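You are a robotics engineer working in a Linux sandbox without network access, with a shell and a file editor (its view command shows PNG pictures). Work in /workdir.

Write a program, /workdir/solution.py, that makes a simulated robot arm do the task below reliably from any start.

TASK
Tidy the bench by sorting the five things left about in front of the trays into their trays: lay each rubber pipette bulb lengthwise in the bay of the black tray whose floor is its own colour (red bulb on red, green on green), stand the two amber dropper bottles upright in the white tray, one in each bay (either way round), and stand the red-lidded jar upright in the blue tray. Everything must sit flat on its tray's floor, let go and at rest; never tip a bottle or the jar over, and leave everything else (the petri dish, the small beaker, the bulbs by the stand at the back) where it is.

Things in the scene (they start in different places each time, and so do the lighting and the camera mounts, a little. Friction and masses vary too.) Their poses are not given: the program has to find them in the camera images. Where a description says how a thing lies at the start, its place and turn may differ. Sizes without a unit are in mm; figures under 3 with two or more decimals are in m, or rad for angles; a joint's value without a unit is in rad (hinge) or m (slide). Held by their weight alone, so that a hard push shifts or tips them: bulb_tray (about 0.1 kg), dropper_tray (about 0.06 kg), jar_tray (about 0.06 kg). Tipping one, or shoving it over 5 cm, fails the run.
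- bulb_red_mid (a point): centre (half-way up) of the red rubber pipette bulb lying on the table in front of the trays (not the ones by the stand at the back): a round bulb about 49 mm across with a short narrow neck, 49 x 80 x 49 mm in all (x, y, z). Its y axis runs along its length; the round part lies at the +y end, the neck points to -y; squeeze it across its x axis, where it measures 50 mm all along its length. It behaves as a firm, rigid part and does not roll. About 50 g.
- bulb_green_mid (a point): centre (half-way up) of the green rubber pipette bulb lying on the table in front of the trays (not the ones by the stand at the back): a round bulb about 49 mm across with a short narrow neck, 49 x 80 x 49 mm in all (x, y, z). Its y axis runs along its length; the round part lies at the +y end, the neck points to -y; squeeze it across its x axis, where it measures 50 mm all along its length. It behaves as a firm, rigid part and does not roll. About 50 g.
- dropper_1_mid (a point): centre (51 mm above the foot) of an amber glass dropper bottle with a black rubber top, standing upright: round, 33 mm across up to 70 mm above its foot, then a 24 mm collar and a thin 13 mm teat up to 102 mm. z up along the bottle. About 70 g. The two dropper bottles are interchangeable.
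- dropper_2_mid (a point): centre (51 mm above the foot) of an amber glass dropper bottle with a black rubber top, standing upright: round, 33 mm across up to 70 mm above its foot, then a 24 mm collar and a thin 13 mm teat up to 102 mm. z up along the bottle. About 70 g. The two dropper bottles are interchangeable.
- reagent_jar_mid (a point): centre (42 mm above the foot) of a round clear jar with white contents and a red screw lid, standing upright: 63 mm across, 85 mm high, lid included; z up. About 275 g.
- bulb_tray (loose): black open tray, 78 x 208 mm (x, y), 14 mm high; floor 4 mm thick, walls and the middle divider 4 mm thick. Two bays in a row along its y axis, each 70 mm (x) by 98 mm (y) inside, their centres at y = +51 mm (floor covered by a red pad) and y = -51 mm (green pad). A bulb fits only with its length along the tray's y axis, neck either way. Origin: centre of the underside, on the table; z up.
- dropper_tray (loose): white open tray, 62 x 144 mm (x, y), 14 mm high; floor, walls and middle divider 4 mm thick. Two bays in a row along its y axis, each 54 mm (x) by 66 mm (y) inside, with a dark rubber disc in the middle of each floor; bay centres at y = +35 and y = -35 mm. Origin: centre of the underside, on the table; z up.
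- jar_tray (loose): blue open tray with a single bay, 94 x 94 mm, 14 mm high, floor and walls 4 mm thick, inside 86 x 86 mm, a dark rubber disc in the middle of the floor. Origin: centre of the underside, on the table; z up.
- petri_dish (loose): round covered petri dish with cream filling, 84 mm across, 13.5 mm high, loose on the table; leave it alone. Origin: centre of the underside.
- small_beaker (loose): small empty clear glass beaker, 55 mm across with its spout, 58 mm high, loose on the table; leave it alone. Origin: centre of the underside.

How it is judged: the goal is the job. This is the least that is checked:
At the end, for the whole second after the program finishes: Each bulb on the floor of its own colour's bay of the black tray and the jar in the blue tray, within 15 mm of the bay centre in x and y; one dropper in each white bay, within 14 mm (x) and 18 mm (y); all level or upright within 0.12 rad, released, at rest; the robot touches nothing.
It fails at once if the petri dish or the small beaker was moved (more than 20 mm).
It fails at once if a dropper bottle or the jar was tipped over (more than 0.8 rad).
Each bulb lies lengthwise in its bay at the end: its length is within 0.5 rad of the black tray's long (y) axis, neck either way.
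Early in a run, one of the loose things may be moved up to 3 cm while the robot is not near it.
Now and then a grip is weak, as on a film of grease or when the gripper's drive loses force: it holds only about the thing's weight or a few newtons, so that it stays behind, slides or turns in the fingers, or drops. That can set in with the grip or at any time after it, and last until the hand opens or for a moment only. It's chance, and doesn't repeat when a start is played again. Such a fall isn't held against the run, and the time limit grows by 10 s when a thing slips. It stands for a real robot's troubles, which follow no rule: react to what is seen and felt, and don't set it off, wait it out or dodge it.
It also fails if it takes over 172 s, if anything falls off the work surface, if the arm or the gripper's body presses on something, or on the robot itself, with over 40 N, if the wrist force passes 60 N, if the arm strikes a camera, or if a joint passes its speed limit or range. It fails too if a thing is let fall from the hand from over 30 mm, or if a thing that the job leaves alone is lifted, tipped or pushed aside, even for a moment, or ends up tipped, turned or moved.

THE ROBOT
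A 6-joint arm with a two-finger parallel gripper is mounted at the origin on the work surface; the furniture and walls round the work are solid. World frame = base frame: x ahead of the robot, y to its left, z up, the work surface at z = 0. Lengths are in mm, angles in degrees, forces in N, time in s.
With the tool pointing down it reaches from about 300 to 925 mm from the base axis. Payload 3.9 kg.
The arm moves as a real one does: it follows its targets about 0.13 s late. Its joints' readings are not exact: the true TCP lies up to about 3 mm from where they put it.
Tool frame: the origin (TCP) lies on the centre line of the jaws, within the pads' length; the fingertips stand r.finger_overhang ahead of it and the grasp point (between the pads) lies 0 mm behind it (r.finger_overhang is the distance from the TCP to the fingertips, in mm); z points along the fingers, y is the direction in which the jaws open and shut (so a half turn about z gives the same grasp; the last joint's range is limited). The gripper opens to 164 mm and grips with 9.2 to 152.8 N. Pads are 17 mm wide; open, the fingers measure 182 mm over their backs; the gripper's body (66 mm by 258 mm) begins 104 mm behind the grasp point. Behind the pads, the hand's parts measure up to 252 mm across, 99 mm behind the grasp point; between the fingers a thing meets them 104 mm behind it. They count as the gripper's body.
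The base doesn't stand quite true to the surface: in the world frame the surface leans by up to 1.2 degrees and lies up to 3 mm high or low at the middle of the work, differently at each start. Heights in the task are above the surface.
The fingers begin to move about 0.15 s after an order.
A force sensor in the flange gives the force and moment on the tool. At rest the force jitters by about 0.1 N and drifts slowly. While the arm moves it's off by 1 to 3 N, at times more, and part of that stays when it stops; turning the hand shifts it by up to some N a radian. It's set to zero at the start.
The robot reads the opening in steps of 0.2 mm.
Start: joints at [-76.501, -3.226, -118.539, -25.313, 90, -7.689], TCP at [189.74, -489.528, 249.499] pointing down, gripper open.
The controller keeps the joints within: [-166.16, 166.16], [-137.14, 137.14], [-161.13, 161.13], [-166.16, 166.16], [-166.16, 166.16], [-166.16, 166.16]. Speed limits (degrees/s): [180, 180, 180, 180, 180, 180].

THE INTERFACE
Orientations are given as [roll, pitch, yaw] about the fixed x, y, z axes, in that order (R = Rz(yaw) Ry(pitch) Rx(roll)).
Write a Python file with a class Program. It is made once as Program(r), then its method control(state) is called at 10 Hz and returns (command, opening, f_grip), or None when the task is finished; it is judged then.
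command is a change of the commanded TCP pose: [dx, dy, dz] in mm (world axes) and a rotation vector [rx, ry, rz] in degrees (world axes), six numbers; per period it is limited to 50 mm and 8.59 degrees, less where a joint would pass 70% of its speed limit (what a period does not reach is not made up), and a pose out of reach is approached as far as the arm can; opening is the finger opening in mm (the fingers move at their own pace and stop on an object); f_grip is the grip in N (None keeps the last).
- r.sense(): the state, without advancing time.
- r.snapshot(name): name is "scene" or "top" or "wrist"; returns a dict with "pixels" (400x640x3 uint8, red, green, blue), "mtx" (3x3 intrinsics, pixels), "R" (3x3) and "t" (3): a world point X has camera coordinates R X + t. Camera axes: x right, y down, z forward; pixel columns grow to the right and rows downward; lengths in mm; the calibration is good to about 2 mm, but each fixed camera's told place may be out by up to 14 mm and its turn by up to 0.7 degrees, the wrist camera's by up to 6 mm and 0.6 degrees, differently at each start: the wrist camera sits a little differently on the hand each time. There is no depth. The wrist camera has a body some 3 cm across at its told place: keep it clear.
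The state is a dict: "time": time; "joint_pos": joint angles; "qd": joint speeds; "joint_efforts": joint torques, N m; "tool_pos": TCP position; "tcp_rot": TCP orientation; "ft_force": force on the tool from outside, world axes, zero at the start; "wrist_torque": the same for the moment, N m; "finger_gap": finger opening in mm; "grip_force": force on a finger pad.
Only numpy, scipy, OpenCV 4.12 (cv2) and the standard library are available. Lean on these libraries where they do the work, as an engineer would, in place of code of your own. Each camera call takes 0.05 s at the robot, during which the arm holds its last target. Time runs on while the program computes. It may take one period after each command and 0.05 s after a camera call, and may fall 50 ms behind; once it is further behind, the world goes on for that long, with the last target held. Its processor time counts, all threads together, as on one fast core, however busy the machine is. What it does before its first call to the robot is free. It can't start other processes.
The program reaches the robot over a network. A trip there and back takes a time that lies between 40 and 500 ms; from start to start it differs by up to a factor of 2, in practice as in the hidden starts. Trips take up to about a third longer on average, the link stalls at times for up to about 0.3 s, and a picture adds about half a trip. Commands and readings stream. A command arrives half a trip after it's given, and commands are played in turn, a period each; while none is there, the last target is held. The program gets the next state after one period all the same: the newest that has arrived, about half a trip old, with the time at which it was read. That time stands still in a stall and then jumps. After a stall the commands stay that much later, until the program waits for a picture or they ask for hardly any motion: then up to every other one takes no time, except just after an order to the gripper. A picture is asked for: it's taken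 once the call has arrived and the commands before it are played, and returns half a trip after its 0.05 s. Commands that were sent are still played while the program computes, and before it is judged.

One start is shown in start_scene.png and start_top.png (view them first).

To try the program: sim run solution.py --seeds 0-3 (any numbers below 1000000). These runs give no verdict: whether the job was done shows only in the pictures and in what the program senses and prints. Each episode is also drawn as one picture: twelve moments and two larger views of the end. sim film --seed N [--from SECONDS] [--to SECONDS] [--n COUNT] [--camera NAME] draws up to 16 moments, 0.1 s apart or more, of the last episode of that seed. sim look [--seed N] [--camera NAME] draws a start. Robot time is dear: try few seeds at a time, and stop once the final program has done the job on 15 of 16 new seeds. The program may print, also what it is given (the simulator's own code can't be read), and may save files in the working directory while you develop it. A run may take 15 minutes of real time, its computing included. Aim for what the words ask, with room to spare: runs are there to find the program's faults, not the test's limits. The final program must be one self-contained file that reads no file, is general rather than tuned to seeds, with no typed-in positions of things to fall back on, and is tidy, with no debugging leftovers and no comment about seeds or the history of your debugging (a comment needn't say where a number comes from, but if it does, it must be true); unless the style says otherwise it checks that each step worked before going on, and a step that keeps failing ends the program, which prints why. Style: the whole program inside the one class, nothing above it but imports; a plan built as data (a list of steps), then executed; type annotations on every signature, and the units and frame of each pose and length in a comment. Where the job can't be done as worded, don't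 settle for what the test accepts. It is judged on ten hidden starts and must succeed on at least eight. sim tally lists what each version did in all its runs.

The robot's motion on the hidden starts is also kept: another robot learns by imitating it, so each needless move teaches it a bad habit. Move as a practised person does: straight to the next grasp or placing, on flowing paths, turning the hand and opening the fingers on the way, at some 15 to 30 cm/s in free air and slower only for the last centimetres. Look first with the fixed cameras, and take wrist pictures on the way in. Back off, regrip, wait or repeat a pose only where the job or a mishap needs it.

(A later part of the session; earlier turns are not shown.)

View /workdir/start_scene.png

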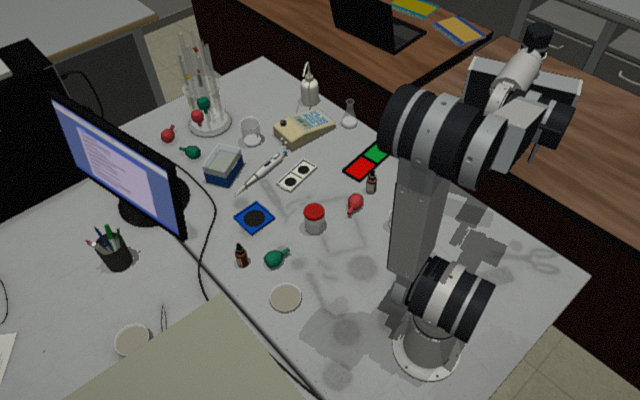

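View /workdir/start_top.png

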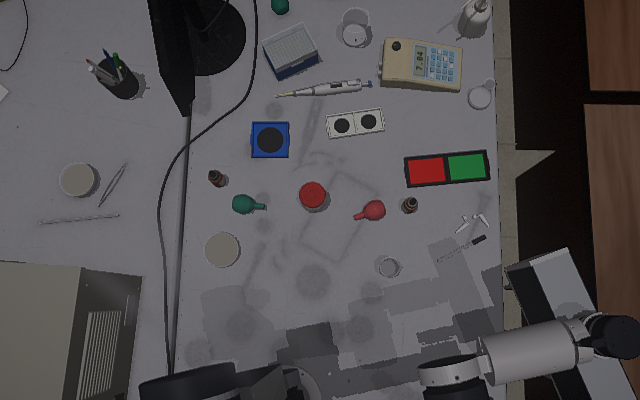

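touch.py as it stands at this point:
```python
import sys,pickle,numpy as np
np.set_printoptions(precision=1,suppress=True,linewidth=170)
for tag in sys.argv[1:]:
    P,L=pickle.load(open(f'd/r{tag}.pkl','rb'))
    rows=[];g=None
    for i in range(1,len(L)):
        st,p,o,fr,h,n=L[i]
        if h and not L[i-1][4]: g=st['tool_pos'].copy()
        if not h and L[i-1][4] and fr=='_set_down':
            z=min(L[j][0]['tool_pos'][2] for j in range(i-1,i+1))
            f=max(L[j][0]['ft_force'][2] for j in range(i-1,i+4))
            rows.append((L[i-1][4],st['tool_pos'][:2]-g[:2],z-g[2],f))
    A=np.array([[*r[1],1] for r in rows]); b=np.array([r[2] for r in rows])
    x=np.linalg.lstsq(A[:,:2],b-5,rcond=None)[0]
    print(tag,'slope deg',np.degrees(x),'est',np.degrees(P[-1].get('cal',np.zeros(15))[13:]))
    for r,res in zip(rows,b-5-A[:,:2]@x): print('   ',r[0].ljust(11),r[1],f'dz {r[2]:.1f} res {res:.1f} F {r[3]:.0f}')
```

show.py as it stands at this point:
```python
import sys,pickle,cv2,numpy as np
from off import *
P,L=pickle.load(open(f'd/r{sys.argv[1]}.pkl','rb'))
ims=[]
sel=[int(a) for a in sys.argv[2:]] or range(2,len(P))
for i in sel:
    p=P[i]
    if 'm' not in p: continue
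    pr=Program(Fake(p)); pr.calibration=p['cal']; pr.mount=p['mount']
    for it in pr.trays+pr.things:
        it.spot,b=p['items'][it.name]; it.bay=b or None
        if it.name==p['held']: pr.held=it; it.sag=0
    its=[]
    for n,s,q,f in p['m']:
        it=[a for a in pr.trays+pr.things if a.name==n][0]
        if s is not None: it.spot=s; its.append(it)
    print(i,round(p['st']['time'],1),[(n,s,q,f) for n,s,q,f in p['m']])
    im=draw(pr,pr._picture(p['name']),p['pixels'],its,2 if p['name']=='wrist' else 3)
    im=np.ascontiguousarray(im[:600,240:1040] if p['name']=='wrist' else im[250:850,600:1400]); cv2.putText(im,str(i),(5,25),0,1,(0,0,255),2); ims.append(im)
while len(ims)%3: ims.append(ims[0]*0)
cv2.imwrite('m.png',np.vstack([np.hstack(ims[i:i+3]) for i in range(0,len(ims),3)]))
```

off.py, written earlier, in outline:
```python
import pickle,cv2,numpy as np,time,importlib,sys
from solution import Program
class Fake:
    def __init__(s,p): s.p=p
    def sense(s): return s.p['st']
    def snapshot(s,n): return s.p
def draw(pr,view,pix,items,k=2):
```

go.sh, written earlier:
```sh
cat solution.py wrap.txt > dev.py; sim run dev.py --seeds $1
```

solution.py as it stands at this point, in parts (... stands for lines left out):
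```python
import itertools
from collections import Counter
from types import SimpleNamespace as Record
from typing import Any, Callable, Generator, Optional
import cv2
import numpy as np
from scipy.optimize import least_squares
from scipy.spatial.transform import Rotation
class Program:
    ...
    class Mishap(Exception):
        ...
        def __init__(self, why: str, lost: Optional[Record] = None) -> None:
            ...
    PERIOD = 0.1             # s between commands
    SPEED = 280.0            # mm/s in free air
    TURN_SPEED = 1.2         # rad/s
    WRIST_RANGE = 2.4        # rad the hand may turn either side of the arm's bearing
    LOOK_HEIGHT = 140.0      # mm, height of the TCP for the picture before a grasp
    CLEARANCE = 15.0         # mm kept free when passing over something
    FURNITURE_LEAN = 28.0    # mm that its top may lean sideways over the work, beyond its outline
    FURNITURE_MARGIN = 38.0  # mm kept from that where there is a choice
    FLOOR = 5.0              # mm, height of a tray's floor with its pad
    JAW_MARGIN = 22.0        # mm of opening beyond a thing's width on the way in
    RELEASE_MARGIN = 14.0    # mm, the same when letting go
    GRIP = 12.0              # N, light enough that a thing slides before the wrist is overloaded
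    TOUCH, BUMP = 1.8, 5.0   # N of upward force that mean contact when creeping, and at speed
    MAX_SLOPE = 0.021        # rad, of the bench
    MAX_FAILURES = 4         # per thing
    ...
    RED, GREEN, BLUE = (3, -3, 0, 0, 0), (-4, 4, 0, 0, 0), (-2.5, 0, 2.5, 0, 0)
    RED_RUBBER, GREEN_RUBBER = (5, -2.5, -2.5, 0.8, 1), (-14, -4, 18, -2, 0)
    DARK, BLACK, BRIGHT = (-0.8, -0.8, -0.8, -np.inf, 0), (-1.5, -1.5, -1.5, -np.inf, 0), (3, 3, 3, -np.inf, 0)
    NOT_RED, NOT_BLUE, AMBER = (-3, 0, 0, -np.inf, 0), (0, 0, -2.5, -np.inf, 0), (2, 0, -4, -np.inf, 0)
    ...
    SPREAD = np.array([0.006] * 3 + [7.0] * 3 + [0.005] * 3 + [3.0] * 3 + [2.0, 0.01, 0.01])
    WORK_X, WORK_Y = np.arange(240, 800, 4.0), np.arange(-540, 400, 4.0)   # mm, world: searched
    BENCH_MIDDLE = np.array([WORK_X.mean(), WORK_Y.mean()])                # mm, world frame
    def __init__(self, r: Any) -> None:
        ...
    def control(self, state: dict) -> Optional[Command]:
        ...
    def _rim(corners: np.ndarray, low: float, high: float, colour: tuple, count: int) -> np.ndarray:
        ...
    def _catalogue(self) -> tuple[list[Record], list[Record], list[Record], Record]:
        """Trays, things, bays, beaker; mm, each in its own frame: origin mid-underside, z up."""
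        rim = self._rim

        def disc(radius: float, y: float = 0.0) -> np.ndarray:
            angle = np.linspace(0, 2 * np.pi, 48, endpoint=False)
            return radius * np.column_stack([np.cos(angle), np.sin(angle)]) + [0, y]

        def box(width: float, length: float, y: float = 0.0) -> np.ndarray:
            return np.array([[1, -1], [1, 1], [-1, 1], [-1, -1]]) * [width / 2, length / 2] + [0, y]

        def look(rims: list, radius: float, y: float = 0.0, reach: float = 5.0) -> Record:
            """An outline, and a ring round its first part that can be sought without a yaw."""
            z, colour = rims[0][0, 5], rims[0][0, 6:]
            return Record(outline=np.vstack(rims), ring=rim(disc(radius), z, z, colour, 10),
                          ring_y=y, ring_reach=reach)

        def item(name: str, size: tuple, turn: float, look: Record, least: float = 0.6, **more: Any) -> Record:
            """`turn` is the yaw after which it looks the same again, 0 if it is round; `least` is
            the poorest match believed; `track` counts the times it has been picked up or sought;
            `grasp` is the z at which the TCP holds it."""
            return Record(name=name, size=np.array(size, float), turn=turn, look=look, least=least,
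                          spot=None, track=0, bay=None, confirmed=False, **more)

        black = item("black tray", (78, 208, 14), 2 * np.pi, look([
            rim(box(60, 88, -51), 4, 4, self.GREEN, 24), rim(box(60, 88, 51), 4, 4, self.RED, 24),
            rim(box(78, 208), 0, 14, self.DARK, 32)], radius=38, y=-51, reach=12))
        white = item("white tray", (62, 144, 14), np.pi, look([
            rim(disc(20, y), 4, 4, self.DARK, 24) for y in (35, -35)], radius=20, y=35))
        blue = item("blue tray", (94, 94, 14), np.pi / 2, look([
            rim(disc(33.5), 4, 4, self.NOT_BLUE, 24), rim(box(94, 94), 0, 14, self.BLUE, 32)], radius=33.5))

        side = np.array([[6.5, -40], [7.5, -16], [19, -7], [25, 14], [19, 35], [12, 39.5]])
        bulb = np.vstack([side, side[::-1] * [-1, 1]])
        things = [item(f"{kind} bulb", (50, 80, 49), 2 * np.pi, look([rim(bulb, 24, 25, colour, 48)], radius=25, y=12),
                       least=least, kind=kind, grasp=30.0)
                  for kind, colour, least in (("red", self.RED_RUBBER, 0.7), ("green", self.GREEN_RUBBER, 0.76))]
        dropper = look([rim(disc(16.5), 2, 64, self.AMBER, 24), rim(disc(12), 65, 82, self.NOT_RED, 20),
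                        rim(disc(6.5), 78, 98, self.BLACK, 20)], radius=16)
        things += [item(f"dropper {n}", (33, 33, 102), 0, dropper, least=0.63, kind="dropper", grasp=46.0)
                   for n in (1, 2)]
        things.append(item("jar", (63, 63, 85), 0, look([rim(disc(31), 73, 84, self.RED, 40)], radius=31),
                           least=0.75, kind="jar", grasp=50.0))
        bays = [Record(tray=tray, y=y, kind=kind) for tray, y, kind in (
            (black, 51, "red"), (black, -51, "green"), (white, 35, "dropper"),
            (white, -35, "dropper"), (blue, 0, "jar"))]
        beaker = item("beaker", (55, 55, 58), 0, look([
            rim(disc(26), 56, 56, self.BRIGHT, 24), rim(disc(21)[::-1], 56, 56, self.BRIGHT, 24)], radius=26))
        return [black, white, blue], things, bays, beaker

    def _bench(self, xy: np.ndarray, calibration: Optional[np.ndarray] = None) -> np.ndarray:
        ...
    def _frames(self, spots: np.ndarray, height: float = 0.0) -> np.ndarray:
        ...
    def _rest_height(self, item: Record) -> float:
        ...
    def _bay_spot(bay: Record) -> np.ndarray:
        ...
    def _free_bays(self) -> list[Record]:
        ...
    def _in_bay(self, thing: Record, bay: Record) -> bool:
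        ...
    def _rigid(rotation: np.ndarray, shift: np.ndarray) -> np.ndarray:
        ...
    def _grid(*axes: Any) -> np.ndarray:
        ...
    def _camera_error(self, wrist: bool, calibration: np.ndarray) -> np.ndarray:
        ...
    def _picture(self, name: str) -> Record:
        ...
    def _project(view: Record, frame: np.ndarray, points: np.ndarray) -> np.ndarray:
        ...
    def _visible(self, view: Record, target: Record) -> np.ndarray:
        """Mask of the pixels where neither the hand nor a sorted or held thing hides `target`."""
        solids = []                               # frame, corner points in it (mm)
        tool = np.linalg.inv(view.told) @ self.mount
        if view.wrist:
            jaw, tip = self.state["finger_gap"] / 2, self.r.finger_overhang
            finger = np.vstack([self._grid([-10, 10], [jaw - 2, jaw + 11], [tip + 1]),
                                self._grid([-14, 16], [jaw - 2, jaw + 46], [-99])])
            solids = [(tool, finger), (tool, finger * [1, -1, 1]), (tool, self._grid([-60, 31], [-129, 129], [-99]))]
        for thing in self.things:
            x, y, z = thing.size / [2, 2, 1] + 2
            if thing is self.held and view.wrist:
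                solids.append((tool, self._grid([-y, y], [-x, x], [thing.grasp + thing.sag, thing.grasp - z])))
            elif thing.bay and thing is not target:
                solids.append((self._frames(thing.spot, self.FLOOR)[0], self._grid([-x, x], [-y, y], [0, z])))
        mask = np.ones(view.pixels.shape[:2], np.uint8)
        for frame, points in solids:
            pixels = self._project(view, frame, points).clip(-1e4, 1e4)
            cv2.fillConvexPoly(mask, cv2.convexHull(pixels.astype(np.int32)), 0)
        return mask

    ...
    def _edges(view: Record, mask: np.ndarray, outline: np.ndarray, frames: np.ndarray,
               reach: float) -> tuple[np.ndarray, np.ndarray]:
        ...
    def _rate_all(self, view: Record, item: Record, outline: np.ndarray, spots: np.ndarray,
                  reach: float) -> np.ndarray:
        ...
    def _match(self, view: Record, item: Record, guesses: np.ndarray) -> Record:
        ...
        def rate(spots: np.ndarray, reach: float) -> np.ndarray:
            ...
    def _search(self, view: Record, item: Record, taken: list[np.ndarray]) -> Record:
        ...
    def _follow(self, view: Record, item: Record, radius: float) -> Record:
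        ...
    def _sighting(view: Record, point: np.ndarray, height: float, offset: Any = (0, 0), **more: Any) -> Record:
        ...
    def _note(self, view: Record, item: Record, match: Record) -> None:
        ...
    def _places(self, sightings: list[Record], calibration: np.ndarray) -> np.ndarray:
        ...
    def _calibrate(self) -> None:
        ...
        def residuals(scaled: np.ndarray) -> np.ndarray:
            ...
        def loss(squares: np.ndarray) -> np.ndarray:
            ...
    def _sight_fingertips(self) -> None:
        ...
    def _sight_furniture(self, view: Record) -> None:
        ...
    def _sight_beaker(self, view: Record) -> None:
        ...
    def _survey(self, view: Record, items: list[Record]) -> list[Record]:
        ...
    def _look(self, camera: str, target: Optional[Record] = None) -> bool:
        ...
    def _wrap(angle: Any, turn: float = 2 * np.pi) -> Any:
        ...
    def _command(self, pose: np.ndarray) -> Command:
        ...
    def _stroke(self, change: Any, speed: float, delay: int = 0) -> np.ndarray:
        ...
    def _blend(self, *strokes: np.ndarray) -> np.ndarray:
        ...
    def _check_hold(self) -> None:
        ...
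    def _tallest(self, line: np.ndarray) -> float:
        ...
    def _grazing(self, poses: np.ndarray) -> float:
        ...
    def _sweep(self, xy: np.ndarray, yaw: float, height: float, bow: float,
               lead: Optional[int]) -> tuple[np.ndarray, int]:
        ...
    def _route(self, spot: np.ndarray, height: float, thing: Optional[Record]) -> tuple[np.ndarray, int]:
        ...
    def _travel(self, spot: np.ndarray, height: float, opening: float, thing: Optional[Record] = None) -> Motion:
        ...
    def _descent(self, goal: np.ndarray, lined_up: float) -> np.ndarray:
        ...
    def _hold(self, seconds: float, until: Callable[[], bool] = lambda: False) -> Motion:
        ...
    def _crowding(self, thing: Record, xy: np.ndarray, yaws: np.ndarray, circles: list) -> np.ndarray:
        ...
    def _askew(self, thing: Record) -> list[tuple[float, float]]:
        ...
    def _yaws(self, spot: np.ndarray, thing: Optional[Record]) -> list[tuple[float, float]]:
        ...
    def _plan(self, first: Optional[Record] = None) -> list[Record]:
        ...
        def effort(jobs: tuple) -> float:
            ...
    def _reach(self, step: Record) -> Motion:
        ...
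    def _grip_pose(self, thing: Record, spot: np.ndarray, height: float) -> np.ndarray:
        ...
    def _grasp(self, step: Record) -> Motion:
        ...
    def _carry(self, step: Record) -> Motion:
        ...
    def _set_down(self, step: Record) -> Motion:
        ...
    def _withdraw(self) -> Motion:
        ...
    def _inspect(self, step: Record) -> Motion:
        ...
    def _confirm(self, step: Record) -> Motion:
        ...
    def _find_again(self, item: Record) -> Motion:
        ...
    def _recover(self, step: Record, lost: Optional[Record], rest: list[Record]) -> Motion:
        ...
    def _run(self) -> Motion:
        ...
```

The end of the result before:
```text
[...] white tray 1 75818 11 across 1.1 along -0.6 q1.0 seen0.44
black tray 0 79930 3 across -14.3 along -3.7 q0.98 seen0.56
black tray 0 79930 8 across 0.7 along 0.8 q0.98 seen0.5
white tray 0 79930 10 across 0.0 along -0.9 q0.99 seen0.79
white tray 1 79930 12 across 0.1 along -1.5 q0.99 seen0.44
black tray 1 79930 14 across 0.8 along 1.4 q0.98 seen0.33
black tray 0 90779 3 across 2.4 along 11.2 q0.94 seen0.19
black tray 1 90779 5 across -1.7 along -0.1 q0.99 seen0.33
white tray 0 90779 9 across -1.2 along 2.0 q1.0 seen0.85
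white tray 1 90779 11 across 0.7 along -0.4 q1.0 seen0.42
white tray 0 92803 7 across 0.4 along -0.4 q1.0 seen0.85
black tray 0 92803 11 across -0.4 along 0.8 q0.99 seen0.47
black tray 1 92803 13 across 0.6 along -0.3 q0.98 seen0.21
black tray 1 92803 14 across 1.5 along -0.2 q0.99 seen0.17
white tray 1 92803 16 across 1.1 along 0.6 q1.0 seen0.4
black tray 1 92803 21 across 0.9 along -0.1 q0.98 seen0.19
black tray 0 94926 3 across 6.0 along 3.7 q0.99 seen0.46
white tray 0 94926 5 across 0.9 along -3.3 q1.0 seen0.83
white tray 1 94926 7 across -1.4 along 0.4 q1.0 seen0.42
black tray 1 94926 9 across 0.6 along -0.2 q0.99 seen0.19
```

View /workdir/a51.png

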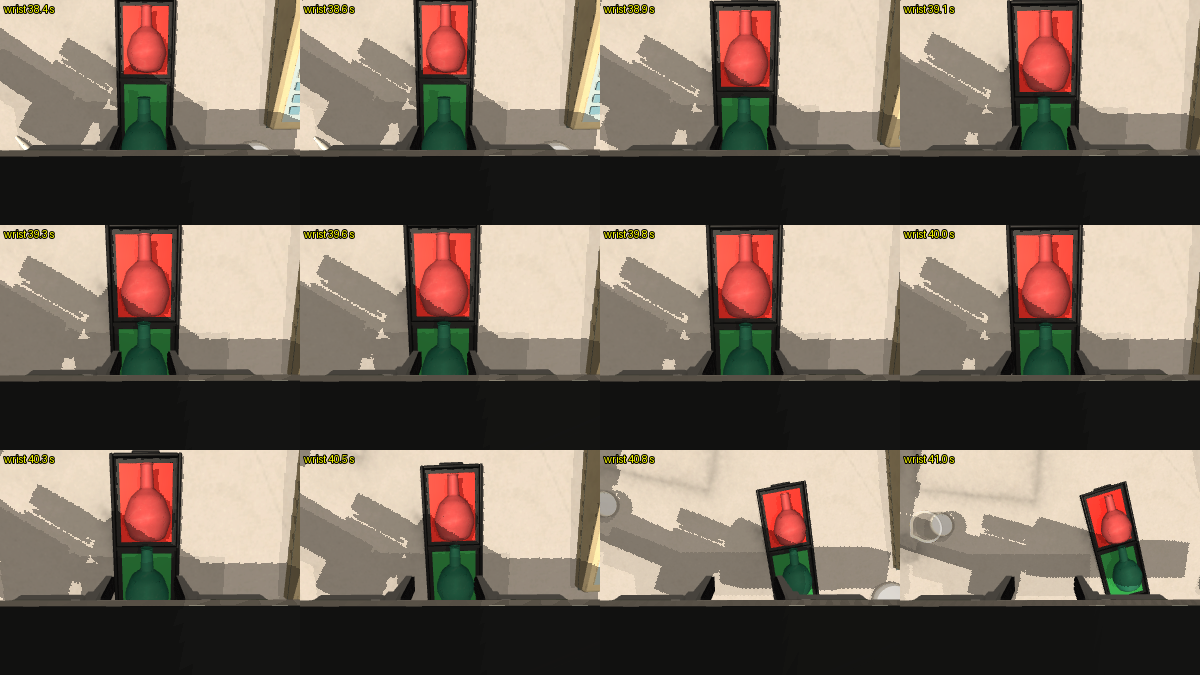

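```bash
cd /workdir && bash go.sh 51-51; t=$(ls -t d/r*.pkl | head -1 | tr -dc 0-9); python3 touch.py $t; python3 show.py $t; python3 - $t <<'E'
import pickle,sys,numpy as np
np.set_printoptions(precision=1,suppress=True,linewidth=170)
P,L=pickle.load(open(f'd/r{sys.argv[1]}.pkl','rb'))
for i,p in enumerate(P):
    if 'cal' in p: print(i,p['cal']*np.array([57]*3+[1]*3+[57]*3+[1]*4+[57]*2),p['items']['black tray'][0])
E
```

View /workdir/m.png

```text
seed 51: ran (58.13 s, 1.04 s of it while the program computed)
  peaks (forces smoothed over 0.04 s; joint_speed as a share of its limit): {'wrist_N': 18.38, 'joint_speed': 0.36}
  printed:
    tag 71769
    At 44.0 s the red bulb is not in its bay.
    At 47.6 s the black tray is not where it was.
    Done: all five things have been seen in their bays.
    touch [-0.6, 4.1, -0.7, 0.1, 7.1, 8.5] pics 23 tips 2 furn 90 0 bench [-0.2  0.5 -0.5]
    dropper 1 [0.5 0.4] 0.98 red bulb [ 1.1 -1.5] 0.97 dropper 2 [-0.9 -1. ] 0.93 green bulb [3.3 8.6] 1.0 jar [ 2.2 -1.1] 1.0
seed 51 drawn, picture: /workdir/pics/film_60_51.png
1 run
71769 slope deg [ 0.5 -1.1] est [ 0.5 -0.5]
    dropper 1   [197.9 154. ] dz 4.4 res 0.6 F 15
    red bulb    [ 150.1 -240. ] dz 8.6 res -2.2 F 18
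    dropper 2   [168.6 147.2] dz 4.2 res 0.5 F 18
    jar         [166.9 -27.9] dz 6.3 res -0.6 F 12
    green bulb  [ 211.4 -583.1] dz 19.0 res 1.2 F 15
    red bulb    [-1.  2.] dz 13.2 res 8.2 F 7
2 2.9 [('black tray', array([ 614.11, -341.02,    6.18]), 1.0, 0.5), ('dropper 1', array([ 459.92, -287.74,    0.  ]), 0.97, 1.0), ('dropper 2', array([ 496.25, -214.01,    0.  ]), 0.91, 0.47)]
3 6.9 [('black tray', array([ 611.75, -340.11,    6.18]), 0.98, 0.9), ('white tray', array([661.83, -98.79,   3.03]), 1.0, 0.62), ('blue tray', array([701.71,  56.14,   0.1 ]), 0.99, 0.48)]
4 11.3 [('white tray', array([660.77, -99.12,   3.02]), 1.0, 0.23), ('red bulb', array([467.23, -49.61,   2.19]), 0.99, 1.0), ('dropper 1', array([ 655.57, -131.3 ,    0.99]), 0.92, 1.0), ('jar', array([532.73,  83.23,   0.  ]), 0.99, 0.65)]
5 14.9 [('black tray', array([ 612.27, -340.05,    6.19]), 0.99, 0.17), ('dropper 2', array([ 496.35, -211.53,    0.  ]), 0.91, 1.0)]
6 18.3 [('black tray', array([ 611.88, -339.75,    6.19]), 1.0, 0.42), ('red bulb', array([ 618.38, -292.3 ,    3.06]), 0.86, 1.0), ('dropper 2', array([ 496.36, -211.01,    0.  ]), 0.94, 1.0)]
7 21.6 [('white tray', array([660.93, -98.38,   3.04]), 1.0, 0.46), ('blue tray', array([701.01,  56.4 ,   0.1 ]), 0.99, 0.95), ('dropper 1', array([ 659.12, -130.33,    0.99]), 0.91, 0.42), ('jar', array([532.54,  83.84,   0.  ]), 0.99, 0.55)]
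8 26.0 [('white tray', array([ 688.14, -111.25,    3.08]), 0.41, 0.25), ('dropper 2', array([661.73, -61.49,  -1.1 ]), 0.8, 0.73), ('jar', array([532.11,  83.9 ,   0.  ]), 1.0, 0.78)]
9 29.2 [('blue tray', array([699.04,  56.3 ,   0.09]), 0.94, 0.41)]
10 33.6 [('green bulb', array([397.37, 208.27,   3.77]), 1.0, 1.0)]
11 38.4 [('black tray', array([ 613.71, -322.79,    6.18]), 0.93, 0.2), ('red bulb', array([ 618.3 , -290.29,    3.06]), 0.55, 1.0)]
12 41.9 [('black tray', array([ 611.24, -338.51,    6.18]), 0.98, 0.55), ('white tray', array([ 660.74, -102.06,    3.06]), 0.74, 0.15), ('blue tray', array([701.63,  54.22,   0.09]), 0.99, 0.38), ('red bulb', array([ 620.29, -289.83,    3.09]), 0.98, 0.83), ('green bulb', array([ 611.53, -375.13,    3.  ]), 1.0, 0.94), ('dropper 1', array([ 657.96, -132.85,    0.99]), 0.98, 1.0), ('dropper 2', array([663.99, -64.57,  -1.1 ]), 0.93, 1.0), ('jar', array([701.4 ,  55.17,  -0.35]), 1.0, 1.0)]
14 44.0 [('black tray', array([ 610.99, -339.43,    6.18]), 0.99, 0.28), ('red bulb', array([ 617.95, -290.45,    3.05]), 0.94, 0.79)]
15 44.9 [('black tray', array([ 611.17, -339.65,    6.18]), 0.99, 0.45), ('red bulb', array([ 617.78, -291.25,    3.05]), 0.96, 0.81)]
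16 47.6 [('black tray', array([ 612.64, -339.17,    6.18]), 0.5, 0.07)]
17 48.7 [('black tray', array([ 758.58, -381.3 ,    2.33]), 0.2, 0.21)]
18 49.2 [('black tray', array([687.83,   0.96,   3.16]), 0.26, 0.65)]
19 51.0 [('black tray', array([ 610.63, -339.93,    6.18]), 1.0, 0.47)]
20 51.4 [('black tray', array([ 611.02, -356.21,    6.19]), 0.61, 0.75)]
21 53.4 [('black tray', array([ 611.61, -339.9 ,    6.18]), 0.98, 0.25)]
22 56.7 [('black tray', array([ 612.02, -340.09,    6.19]), 0.95, 0.51), ('white tray', array([ 659.59, -100.45,    3.04]), 0.66, 0.12), ('blue tray', array([702.32,  54.55,   0.1 ]), 0.99, 0.36), ('red bulb', array([ 617.8 , -290.67,    3.07]), 0.97, 0.79), ('green bulb', array([ 609.76, -382.03,    3.02]), 1.0, 1.0), ('dropper 1', array([ 657.82, -132.76,    0.99]), 0.98, 1.0), ('dropper 2', array([663.85, -64.49,  -1.1 ]), 0.93, 1.0), ('jar', array([701.23,  55.27,  -0.35]), 1.0, 1.0)]
0 [0. 0. 0. 0. 0. 0. 0. 0. 0. 0. 0. 0. 0. 0. 0.] [ 605.2 -331.3    6.2]
2 [ 0.   0.   0.   0.   0.   0.   0.1 -0.1 -0.2 -2.  -1.8  1.5  0.   0.   0. ] [ 605.2 -331.3    6.2]
3 [-0.2 -0.3  0.  -4.7  3.3  0.6  0.1 -0.1 -0.2 -2.  -1.8  1.5 -0.2  0.   0.1] [ 611.7 -340.1    6.2]
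4 [-0.1 -0.2  0.1 -4.5  3.2  0.2  0.1 -0.1 -0.1 -1.9 -1.9  1.5 -0.3  0.1  0.1] [ 611.8 -340.3    6.2]
5 [-0.1 -0.2  0.1 -4.6  3.2  0.2  0.  -0.1 -0.1 -1.8 -1.9  1.5 -0.4  0.   0.1] [ 612.3 -340.     6.2]
6 [-0.1 -0.2  0.1 -4.9  3.4  0.4  0.  -0.1 -0.1 -1.8 -2.   1.6 -0.5  0.1  0.1] [ 612.3 -340.     6.2]
7 [-0.1 -0.2  0.2 -4.9  3.4  1.   0.  -0.1 -0.2 -1.8 -2.   1.6 -0.8  0.5 -0.5] [ 612.3 -339.7    6.2]
8 [-0.1 -0.2  0.3 -5.1  3.4  1.5  0.  -0.2 -0.2 -1.7 -2.   1.6 -0.8  0.5 -0.5] [ 612.4 -339.8    6.2]
9 [-0.1 -0.2  0.3 -5.2  3.4  1.3  0.  -0.2 -0.2 -1.7 -2.   1.6 -0.8  0.5 -0.5] [ 612.4 -339.8    6.2]
10 [-0.1 -0.2  0.3 -5.2  3.5  1.2  0.1 -0.2 -0.1 -1.6 -1.9  1.6 -0.8  0.5 -0.5] [ 612.4 -339.8    6.2]
11 [-0.1 -0.2  0.2 -4.8  3.8 -0.6  0.  -0.2 -0.2 -1.7 -2.1  1.6 -0.1  0.5 -0.5] [ 613.7 -322.8    6.2]
12 [-0.1 -0.2  0.2 -5.   3.8 -1.3  0.  -0.1 -0.2 -1.9 -2.   1.5  0.1  0.5 -0.5] [ 613.7 -322.8    6.2]
14 [-0.1 -0.2  0.2 -4.9  3.8 -1.4  0.  -0.1 -0.2 -1.8 -2.   1.6 -0.1  0.5 -0.5] [ 613.7 -322.8    6.2]
15 [-0.1 -0.2  0.2 -4.9  3.8 -1.4  0.  -0.1 -0.2 -1.8 -2.   1.6 -0.1  0.5 -0.5] [ 613.7 -322.8    6.2]
16 [-0.1 -0.2  0.2 -5.   3.8 -1.3  0.  -0.1 -0.2 -1.8 -2.   1.6 -0.1  0.5 -0.5] [ 613.7 -322.8    6.2]
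17 [-0.1 -0.2  0.2 -5.   3.8 -1.3  0.  -0.1 -0.2 -1.8 -2.   1.6 -0.1  0.5 -0.5] [ 613.7 -322.8    6.2]
18 [-0.1 -0.2  0.2 -5.   3.8 -1.3  0.  -0.1 -0.2 -1.8 -2.   1.6 -0.1  0.5 -0.5] [ 613.7 -322.8    6.2]
19 [-0.1 -0.2  0.2 -5.   3.8 -1.3  0.  -0.1 -0.2 -1.8 -2.   1.6 -0.1  0.5 -0.5] [ 613.7 -322.8    6.2]
20 [-0.1 -0.2  0.2 -5.   3.8 -1.3  0.  -0.1 -0.2 -1.8 -2.   1.6 -0.1  0.5 -0.5] [ 613.7 -322.8    6.2]
21 [-0.1 -0.2  0.2 -5.   3.8 -1.3  0.  -0.1 -0.2 -1.8 -2.   1.6 -0.1  0.5 -0.5] [ 611.  -356.2    6.2]
22 [-0.1 -0.2  0.2 -5.1  3.8 -2.   0.  -0.1 -0.2 -1.8 -1.9  1.5 -0.1  0.5 -0.5] [ 611.6 -339.9    6.2]
```

```text
read_image /workdir/m.png failed: ret.returncode=1, ret.stderr=b'convert: the picture is 2400x4200 pixels; each side may be at most 4096\n'
```

```bash
cd /workdir && python3 show.py 71769 11 16 21; cat > land.py <<'E'
from off import *
def load(tag,i,P=None):
    P=P or pickle.load(open(f'd/r{tag}.pkl','rb'))[0]; p=P[i]
    prev=[q for q in P[:i] if 'items' in q][-1]
    pr=Program(Fake(p)); pr.calibration=p['cal']; pr.mount=p['mount']
    for it in pr.trays+pr.things:
        it.spot,b=p['items'][it.name]; it.bay=pr.bays[0] if b else None
        if it.name==p['held']: pr.held=it; it.sag=0; it.twist=0
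    for it in pr.trays: it.spot=prev['items'][it.name][0].copy()
    return pr,pr._picture(p['name'])
if __name__=='__main__':
    pr,v=load(71769,11); t=pr.trays[0]; mask=pr._visible(v,t); o=t.look.outline
    s=np.arange(-24,25,2.); base=t.spot+[-.3,0,0]; spots=base+np.outer(s,[-np.sin(t.spot[2]),np.cos(t.spot[2]),0])
    for reach in (4,2.4,1):
        c,seen=pr._edges(v,mask,o,pr._frames(spots),reach); print(reach,c.sum(1)/(seen.sum(1)+.3*len(o)),seen.sum(1))
E
python3 land.py
```

View /workdir/m.png

```text
11 38.4 [('black tray', array([ 613.71, -322.79,    6.18]), 0.93, 0.2), ('red bulb', array([ 618.3 , -290.29,    3.06]), 0.55, 1.0)]
16 47.6 [('black tray', array([ 612.64, -339.17,    6.18]), 0.5, 0.07)]
21 53.4 [('black tray', array([ 611.61, -339.9 ,    6.18]), 0.98, 0.25)]
4 [0.34 0.34 0.33 0.33 0.33 0.33 0.35 0.34 0.38 0.38 0.38 0.38 0.37 0.38 0.39 0.38 0.37 0.36 0.36 0.37 0.37 0.38 0.36 0.35 0.36] [14 14 15 15 15 15 16 20 15 15 15 15 14 15 19 15 17 17 17 17 16 15 16 16 17]
2.4 [0.34 0.33 0.33 0.33 0.33 0.33 0.32 0.34 0.34 0.38 0.38 0.38 0.37 0.42 0.32 0.35 0.37 0.36 0.36 0.36 0.37 0.4  0.36 0.35 0.36] [14 15 15 15 15 15 20 20 20 15 15 15 14 19 19 21 17 17 17 17 16 16 16 16 17]
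1 [0.32 0.32 0.32 0.32 0.32 0.29 0.31 0.33 0.33 0.35 0.37 0.37 0.42 0.32 0.33 0.35 0.34 0.35 0.35 0.35 0.36 0.38 0.35 0.34 0.34] [15 15 15 15 15 20 20 20 20 17 15 15 19 19 20 21 19 17 17 17 16 16 16 16 16]
```

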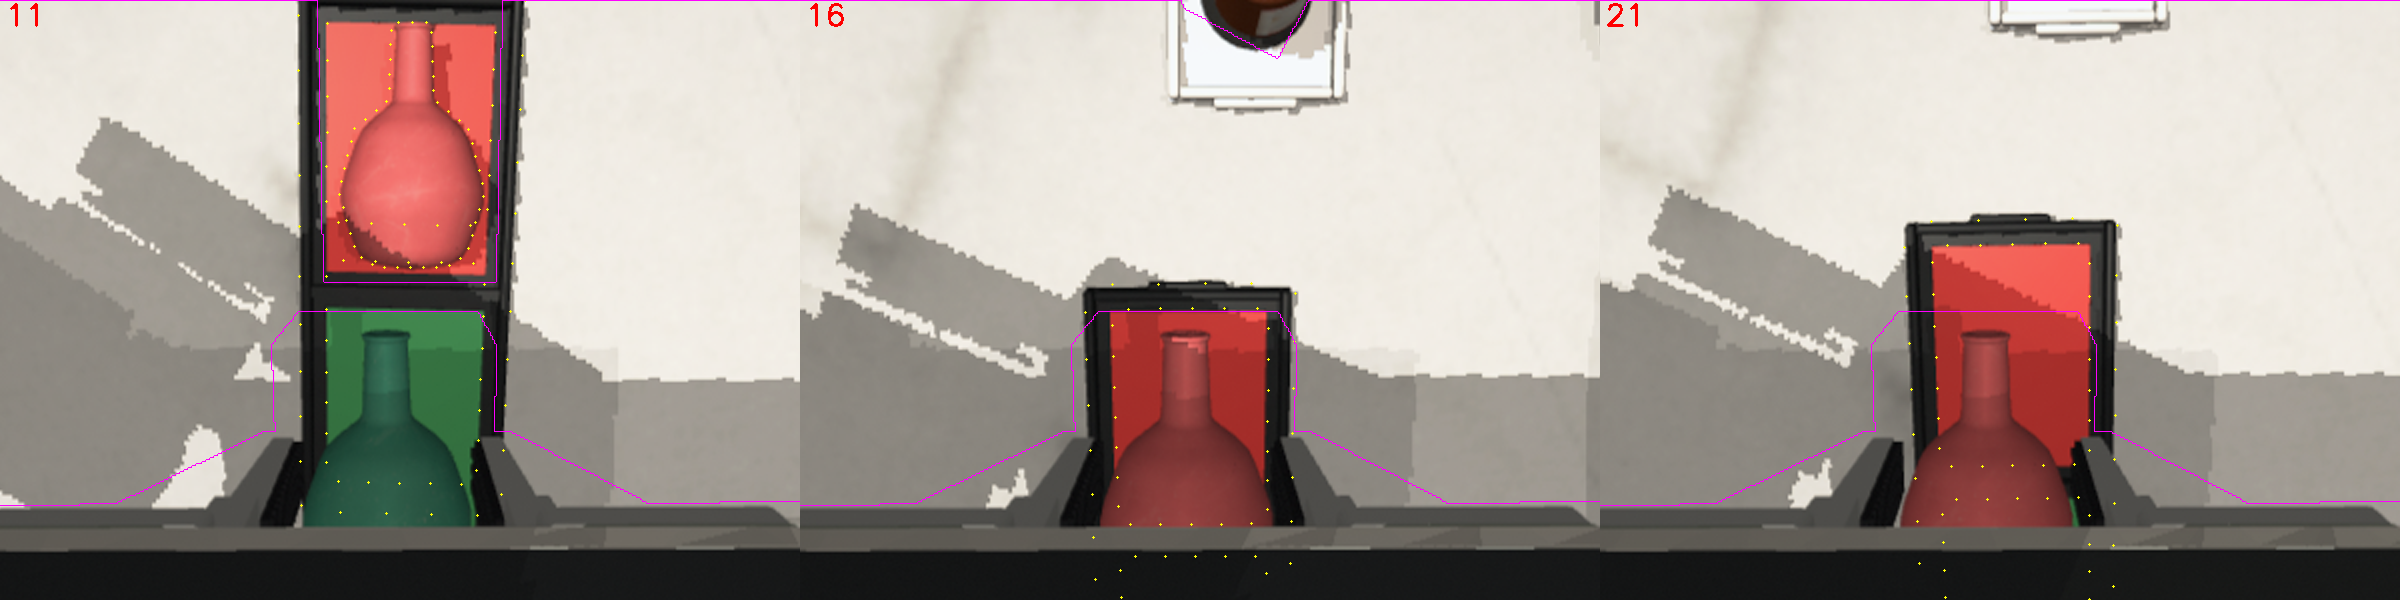

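```bash
cd /workdir && cp solution.py v19.py && python3 - <<'E'
s=open('solution.py').read()
def rep(a,b):
    global s
    assert s.count(a)==1,a
    s=s.replace(a,b)
rep('''        def look(rims: list''','''        def hull(*slabs: tuple[np.ndarray, float, float]) -> np.ndarray:
            """Corner points of a convex body round upright prisms: polygon, low z, high z."""
            return np.array([[x, y, z] for corners, *heights in slabs for x, y in corners for z in heights])

        def look(rims: list''')
rep('''            `grasp` is the z at which the TCP holds it."""''','''            `grasp` is the z at which the TCP holds it; `hulls` enclose it."""''')
rep('''        things = [item(f"{kind} bulb"''','''        hulls = [hull((disc(28, 14), 15, 34), (disc(19, 14), 1, 49)), hull((box(19, 36, -25), 16, 33))]
        things = [item(f"{kind} bulb"''')
rep("least=least, kind=kind, grasp=30.0)","least=least, kind=kind, grasp=30.0, hulls=hulls)")
rep('''        things += [item(f"dropper {n}", (33, 33, 102), 0, dropper, least=0.63, kind="dropper", grasp=46.0)
                   for n in (1, 2)]''','''        things += [item(f"dropper {n}", (33, 33, 102), 0, dropper, least=0.63, kind="dropper", grasp=46.0,
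                        hulls=[hull((box(37, 37), 0, 104))]) for n in (1, 2)]''')
rep('''least=0.75, kind="jar", grasp=50.0))''','''least=0.75, kind="jar", grasp=50.0, hulls=[hull((box(67, 67), 0, 87))]))''')
rep('''            x, y, z = thing.size / [2, 2, 1] + 2
            if thing is self.held and view.wrist:
                solids.append((tool, self._grid([-y, y], [-x, x], [thing.grasp + thing.sag, thing.grasp - z])))
            elif thing.bay and thing is not target:
                solids.append((self._frames(thing.spot, self.FLOOR)[0], self._grid([-x, x], [-y, y], [0, z])))
''','''            if thing is self.held and view.wrist:
                turn = Rotation.from_euler("zx", [thing.twist, np.pi]).as_matrix()
                frame = tool @ self._rigid(turn, [0, 0, thing.grasp])
                solids += [(frame, np.vstack([hull, hull - [0, 0, thing.sag]])) for hull in thing.hulls]
            elif thing.bay and thing is not target:
                solids += [(self._frames(thing.spot, self.FLOOR)[0], hull) for hull in thing.hulls]
''')
open('solution.py','w').write(s)
E
cat > carry.py <<'E'
import sys,importlib,glob,off
from off import *
def load(Pr,P,L,i):
    p=P[i]; prev=[q for q in P[:i] if 'items' in q][-1]
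    pr=Pr(Fake(p)); pr.calibration=p['cal']; pr.mount=p['mount']
    for it in pr.trays+pr.things:
        it.spot,b=p['items'][it.name]; it.bay=pr.bays[0] if b else None
        if it.name==p['held']:
            pr.held=it; it.sag=0; j=max(k for k in range(1,len(L)) if L[k][4] and not L[k-1][4] and L[k][5]<=i)
            it.twist=np.copysign(np.pi/2,pr._wrap(it.spot[2]-L[j][1][3]))
    return pr,pr._picture(p['name']),prev
def cases():
    for f in sorted(glob.glob('d/r*.pkl')):
        if '92803' in f: continue
        P,L=pickle.load(open(f,'rb'))
        for i,p in enumerate(P):
            if p.get('held') and p['name']=='wrist' and 'bulb' in p['held'] and 'm' in p and not ('71769' in f and i in (17,19)): yield f[3:-4],P,L,i
if __name__=='__main__':
  for mod in sys.argv[1:]:
    Pr=importlib.import_module(mod).Program; bad=[]; n=0; Q=[]; ims=[]; E=[]
    for tag,P,L,i in cases():
        pr,v,prev=load(Pr,P,L,i); t=pr.trays[0]
        true=t.spot.copy() if tag!='71769' else np.array([612.3,-339.8,6.18])
        for a,b in ((0,0),(1.3,2.1),(-1,-3),(0,12),(2,-13),(0,29),(1,-30),(20,20),(-21,-19),(30,2)):
            d=complex(a,b)*np.exp(1j*true[2]); t.spot=true+[d.real,d.imag,0.01]
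            m=pr._follow(v,t,40); e=np.linalg.norm((m.spot-true)[:2]); n+=1
            if e>3.5 or m.quality<.6: bad.append((tag,i,a,b,round(float(e),1),round(float(m.quality),2)))
            if a==b==0:
                Q.append((m.quality,m.seen,e)); t.spot=m.spot
                if len(ims)<9 and (n//10)%5==0 or tag=='71769': ims.append(draw(pr,v,P[i]['pixels'],[t])[:600,340:940])
    Q=np.array(Q); print(mod,n,'bad',len(bad),bad[:25]); print(' min q,seen',np.sort(Q,0)[:3,:2].T,'mean',Q.mean(0),'max e',np.sort(Q[:,2])[-4:])
  ims=(ims+[ims[0]*0]*12)[:12]; cv2.imwrite('m.png',np.vstack([np.hstack(ims[k:k+4]) for k in (0,4,8)]))
E
python3 carry.py v19 solution
```

View /workdir/m.png

```text
v19 490 bad 62 [('34849', 3, 0, 0, 19.0, 0.99), ('34849', 3, 1.3, 2.1, 19.0, 0.99), ('34849', 3, -1, -3, 19.0, 0.99), ('34849', 3, 0, 12, 19.0, 0.99), ('34849', 3, 2, -13, 19.0, 0.99), ('34849', 3, 0, 29, 18.9, 0.99), ('34849', 3, 1, -30, 18.9, 0.99), ('34849', 3, 20, 20, 17.9, 0.98), ('34849', 3, -21, -19, 19.0, 0.99), ('34849', 3, 30, 2, 15.6, 0.62), ('49908', 3, 0, 0, 17.9, 0.99), ('49908', 3, 1.3, 2.1, 18.0, 0.99), ('49908', 3, -1, -3, 18.2, 0.99), ('49908', 3, 0, 12, 17.9, 0.99), ('49908', 3, 2, -13, 18.0, 0.99), ('49908', 3, 0, 29, 17.9, 0.99), ('49908', 3, 1, -30, 17.8, 0.99), ('49908', 3, 20, 20, 17.8, 0.99), ('49908', 3, -21, -19, 17.7, 0.6), ('49908', 3, 30, 2, 17.8, 0.99), ('71769', 11, 0, 0, 17.1, 0.93), ('71769', 11, 1.3, 2.1, 30.0, 0.99), ('71769', 11, -1, -3, 30.1, 0.99), ('71769', 16, 0, 0, 1.1, 0.5), ('71769', 16, 1.3, 2.1, 0.8, 0.5)]
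 min q,seen [[0.5  0.86 0.93]
 [0.07 0.14 0.15]] mean [0.97 0.31 2.03] max e [ 6.61 17.08 17.86 18.97]
solution 490 bad 41 [('34849', 3, 0, 0, 18.9, 1.0), ('34849', 3, 1.3, 2.1, 19.0, 1.0), ('34849', 3, -1, -3, 19.0, 1.0), ('34849', 3, 0, 12, 19.0, 1.0), ('34849', 3, 2, -13, 19.0, 1.0), ('34849', 3, 0, 29, 19.0, 1.0), ('34849', 3, 1, -30, 19.0, 1.0), ('34849', 3, 20, 20, 18.0, 0.97), ('34849', 3, -21, -19, 19.0, 1.0), ('34849', 3, 30, 2, 15.6, 0.69), ('45020', 5, 1.3, 2.1, 3.6, 0.95), ('49908', 3, 0, 0, 17.9, 0.99), ('49908', 3, 1.3, 2.1, 18.0, 0.99), ('49908', 3, -1, -3, 18.2, 0.99), ('49908', 3, 0, 12, 17.9, 0.99), ('49908', 3, 2, -13, 18.0, 0.99), ('49908', 3, 0, 29, 17.9, 0.99), ('49908', 3, 1, -30, 17.8, 0.99), ('49908', 3, 20, 20, 17.8, 0.99), ('49908', 3, -21, -19, 17.8, 0.6), ('49908', 3, 30, 2, 17.8, 0.99), ('7477', 11, 0, 0, 5.5, 0.99), ('7477', 11, 1.3, 2.1, 5.5, 0.99), ('7477', 11, -1, -3, 5.5, 0.99), ('7477', 11, 0, 12, 5.5, 0.99)]
 min q,seen [[0.93 0.96 0.96]
 [0.23 0.23 0.24]] mean [0.99 0.47 1.74] max e [ 5.49  6.5  17.86 18.94]
```

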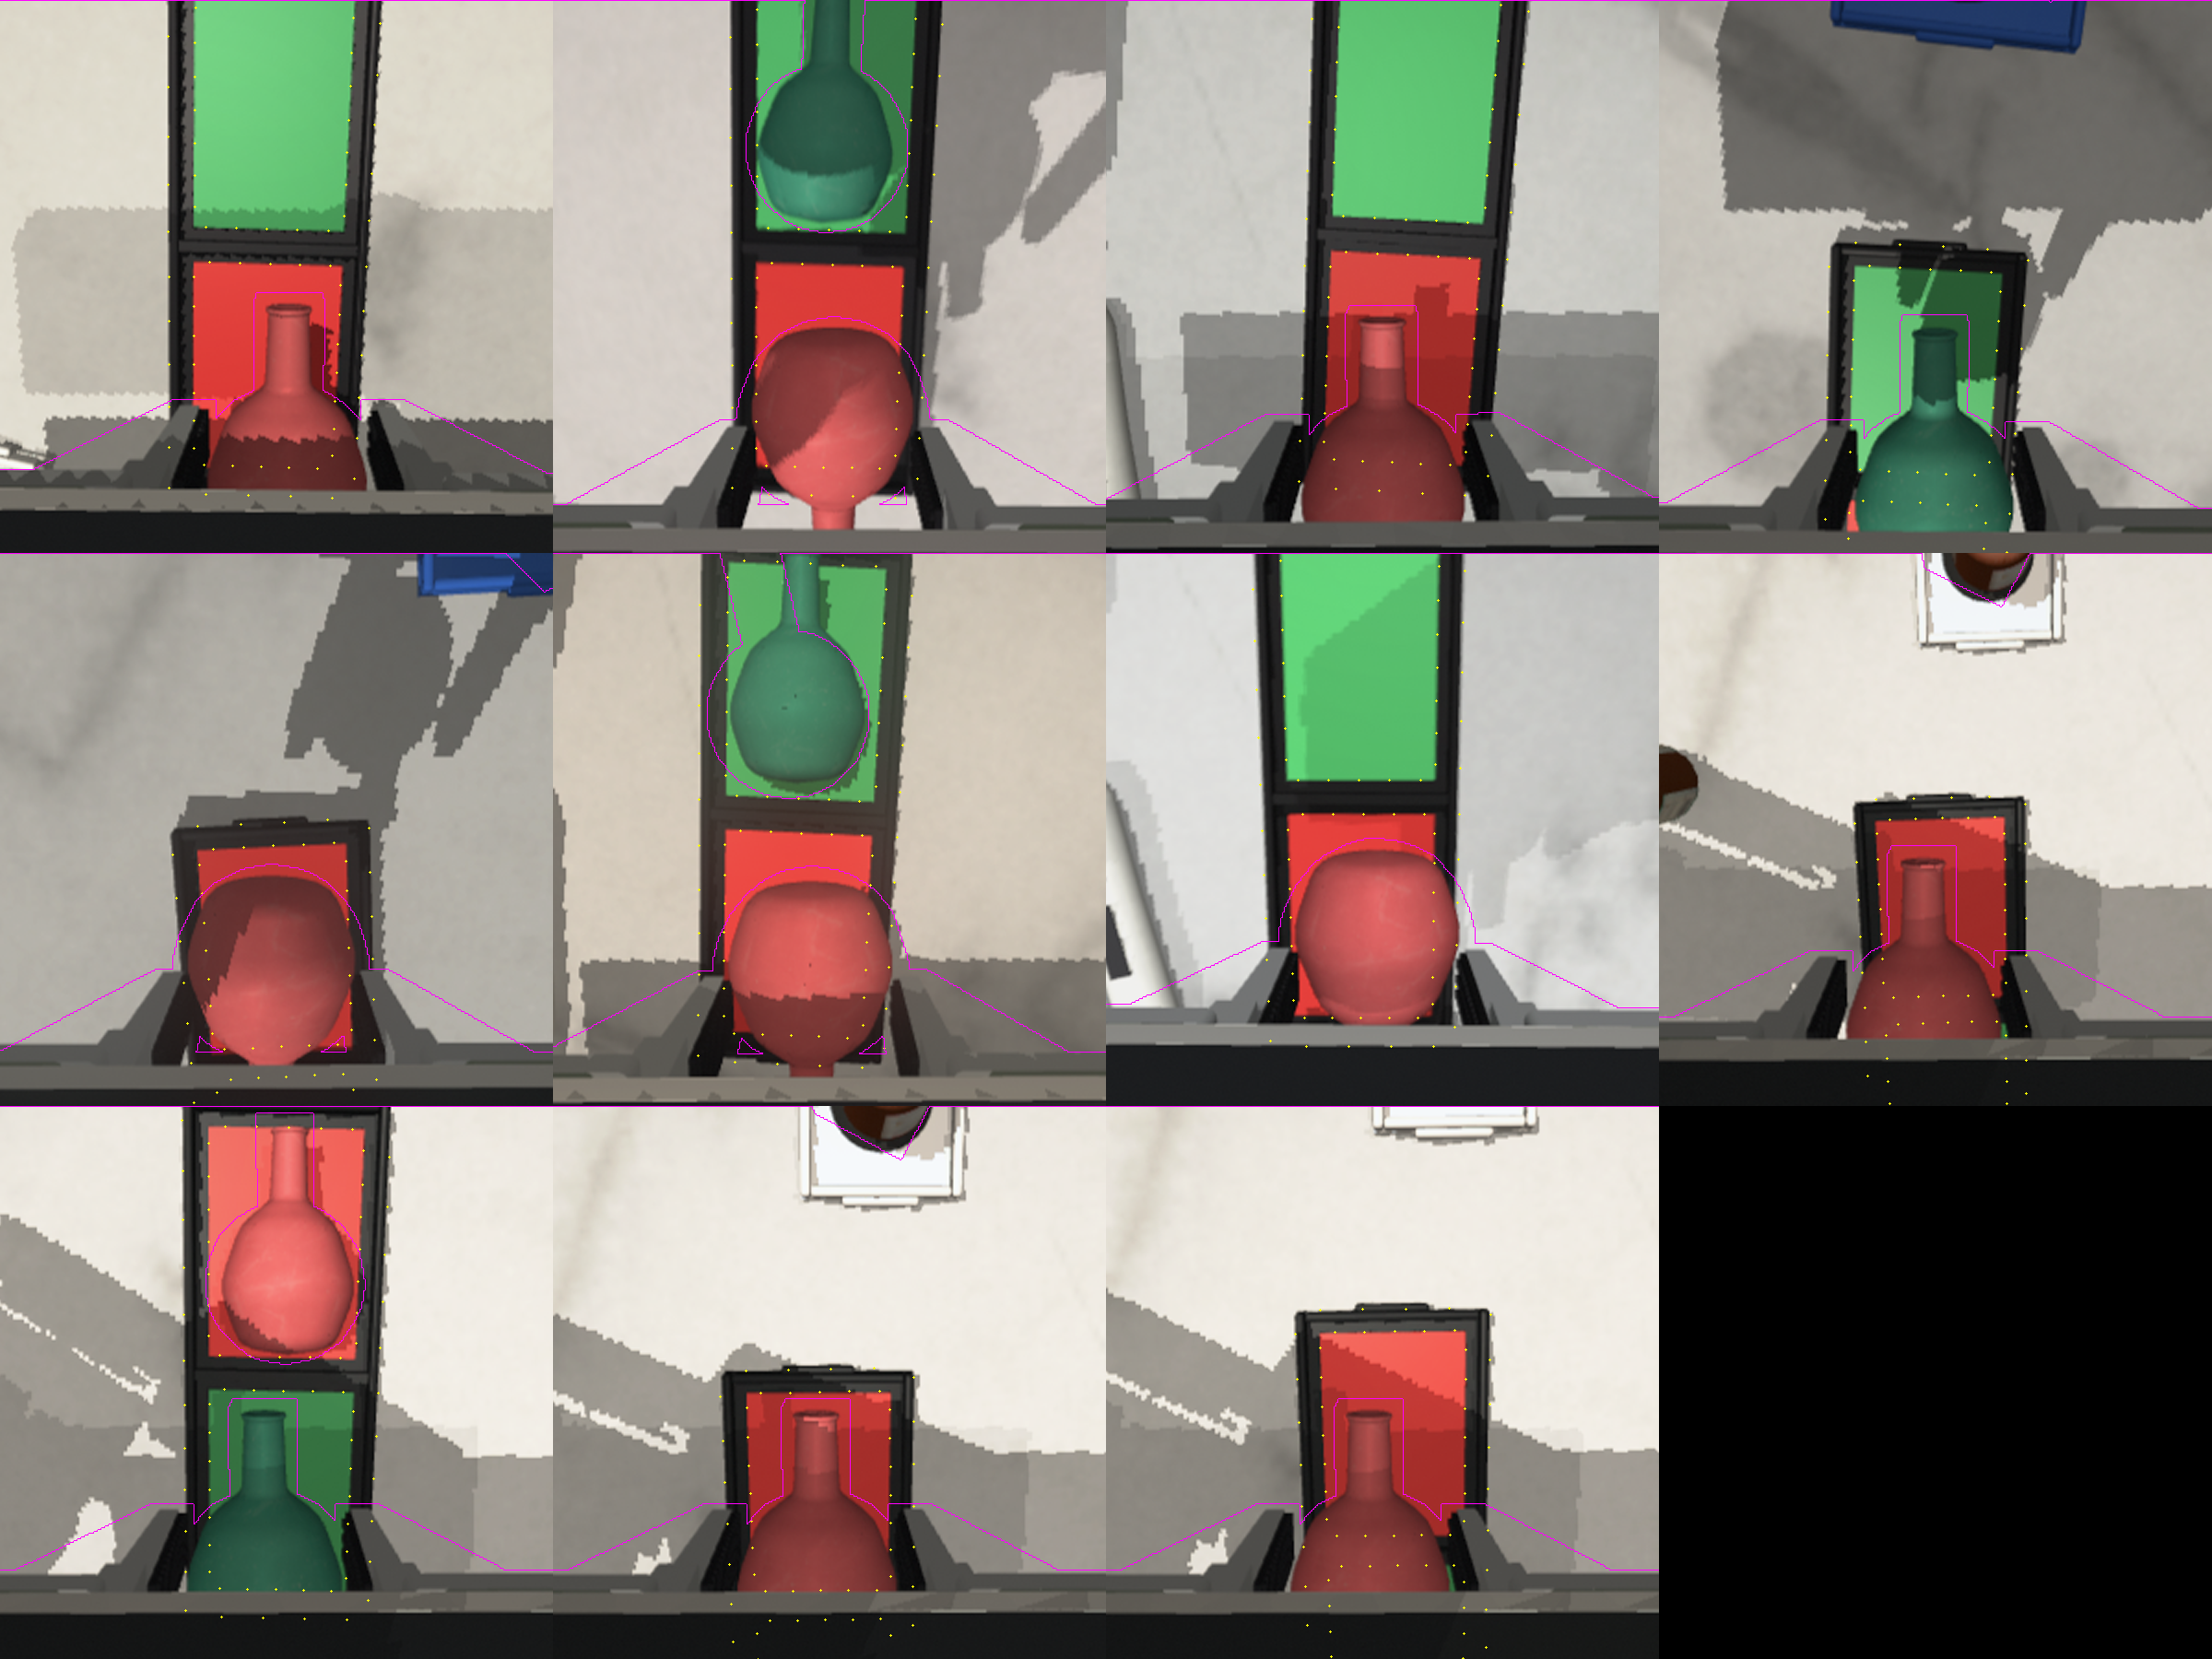

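```bash
cd /workdir && cat > carry2.py <<'E'
from carry import *
for mod in sys.argv[1:]:
    Pr=importlib.import_module(mod).Program; R={}; ims=[]
    for f in sorted(glob.glob('d/r*.pkl')):
        if '92803' in f: continue
        P,L=pickle.load(open(f,'rb')); tag=f[3:-4]
        for i,p in enumerate(P):
            if not(p.get('held') and p['name']=='wrist' and 'm' in p) or (tag=='71769' and i in (17,19)): continue
            pr,v,prev=load(Pr,P,L,i); t=pr.trays[{'r':0,'g':0,'d':1,'j':2}[p['held'][0]]]
            t.spot=[m[1] for m in p['m'] if m[0]==t.name][0].copy() if (tag,t.name)!=('71769','black tray') else np.array([612.3,-339.8,6.18])
            true=t.spot.copy(); r=R.setdefault(t.name,dict(bad=[],Q=[],n=0))
            for a,b in ((0,0),(1.3,2.1),(-1,-3),(0,12),(2,-13),(0,29),(1,-30),(20,20),(-21,-19),(30,2)):
                d=complex(a,b)*np.exp(1j*true[2]); t.spot=true+[d.real,d.imag,0.01]
                m=pr._follow(v,t,40); e=np.linalg.norm((m.spot-true)[:2]); r['n']+=1
                if e>3.5 or m.quality<.6: r['bad'].append((tag,i,a,b,round(float(e),1),round(float(m.quality),2)))
                if a==b==0: r['Q'].append((m.quality,m.seen,e))
    for k,r in R.items():
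        Q=np.array(r['Q']); print(mod,k,r['n'],'bad',len(r['bad']),r['bad'][:40]); print('   min q,seen',np.sort(Q,0)[:3,:2].T.ravel(),'max e',np.sort(Q[:,2])[-4:])
E
python3 carry2.py v19 solution
```

```text
v19 black tray 490 bad 13 [('71769', 11, 0, 0, 17.1, 0.93), ('71769', 11, 1.3, 2.1, 30.0, 0.99), ('71769', 11, -1, -3, 30.1, 0.99), ('71769', 16, 0, 0, 1.1, 0.5), ('71769', 16, 1.3, 2.1, 0.8, 0.5), ('71769', 16, -1, -3, 0.9, 0.5), ('71769', 16, 0, 12, 1.1, 0.5), ('71769', 16, 2, -13, 1.3, 0.5), ('71769', 16, 0, 29, 1.9, 0.5), ('71769', 16, 1, -30, 1.0, 0.5), ('71769', 16, 20, 20, 0.8, 0.5), ('71769', 16, -21, -19, 1.3, 0.5), ('71769', 16, 30, 2, 0.9, 0.5)]
   min q,seen [0.5  0.93 0.93 0.07 0.15 0.17] max e [ 1.45  1.73  1.83 17.08]
v19 white tray 460 bad 0 []
   min q,seen [0.98 0.98 0.98 0.17 0.27 0.29] max e [1.68 1.77 2.27 2.61]
v19 blue tray 230 bad 0 []
   min q,seen [0.92 0.93 0.93 0.18 0.32 0.38] max e [0.09 0.1  0.17 0.17]
solution black tray 490 bad 0 []
   min q,seen [0.91 0.96 0.96 0.23 0.24 0.24] max e [1.41 1.85 1.94 2.97]
solution white tray 460 bad 0 []
   min q,seen [0.98 0.98 0.98 0.17 0.27 0.29] max e [1.68 1.77 2.27 2.61]
solution blue tray 230 bad 0 []
   min q,seen [0.92 0.93 0.93 0.18 0.32 0.38] max e [0.09 0.1  0.17 0.17]
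```

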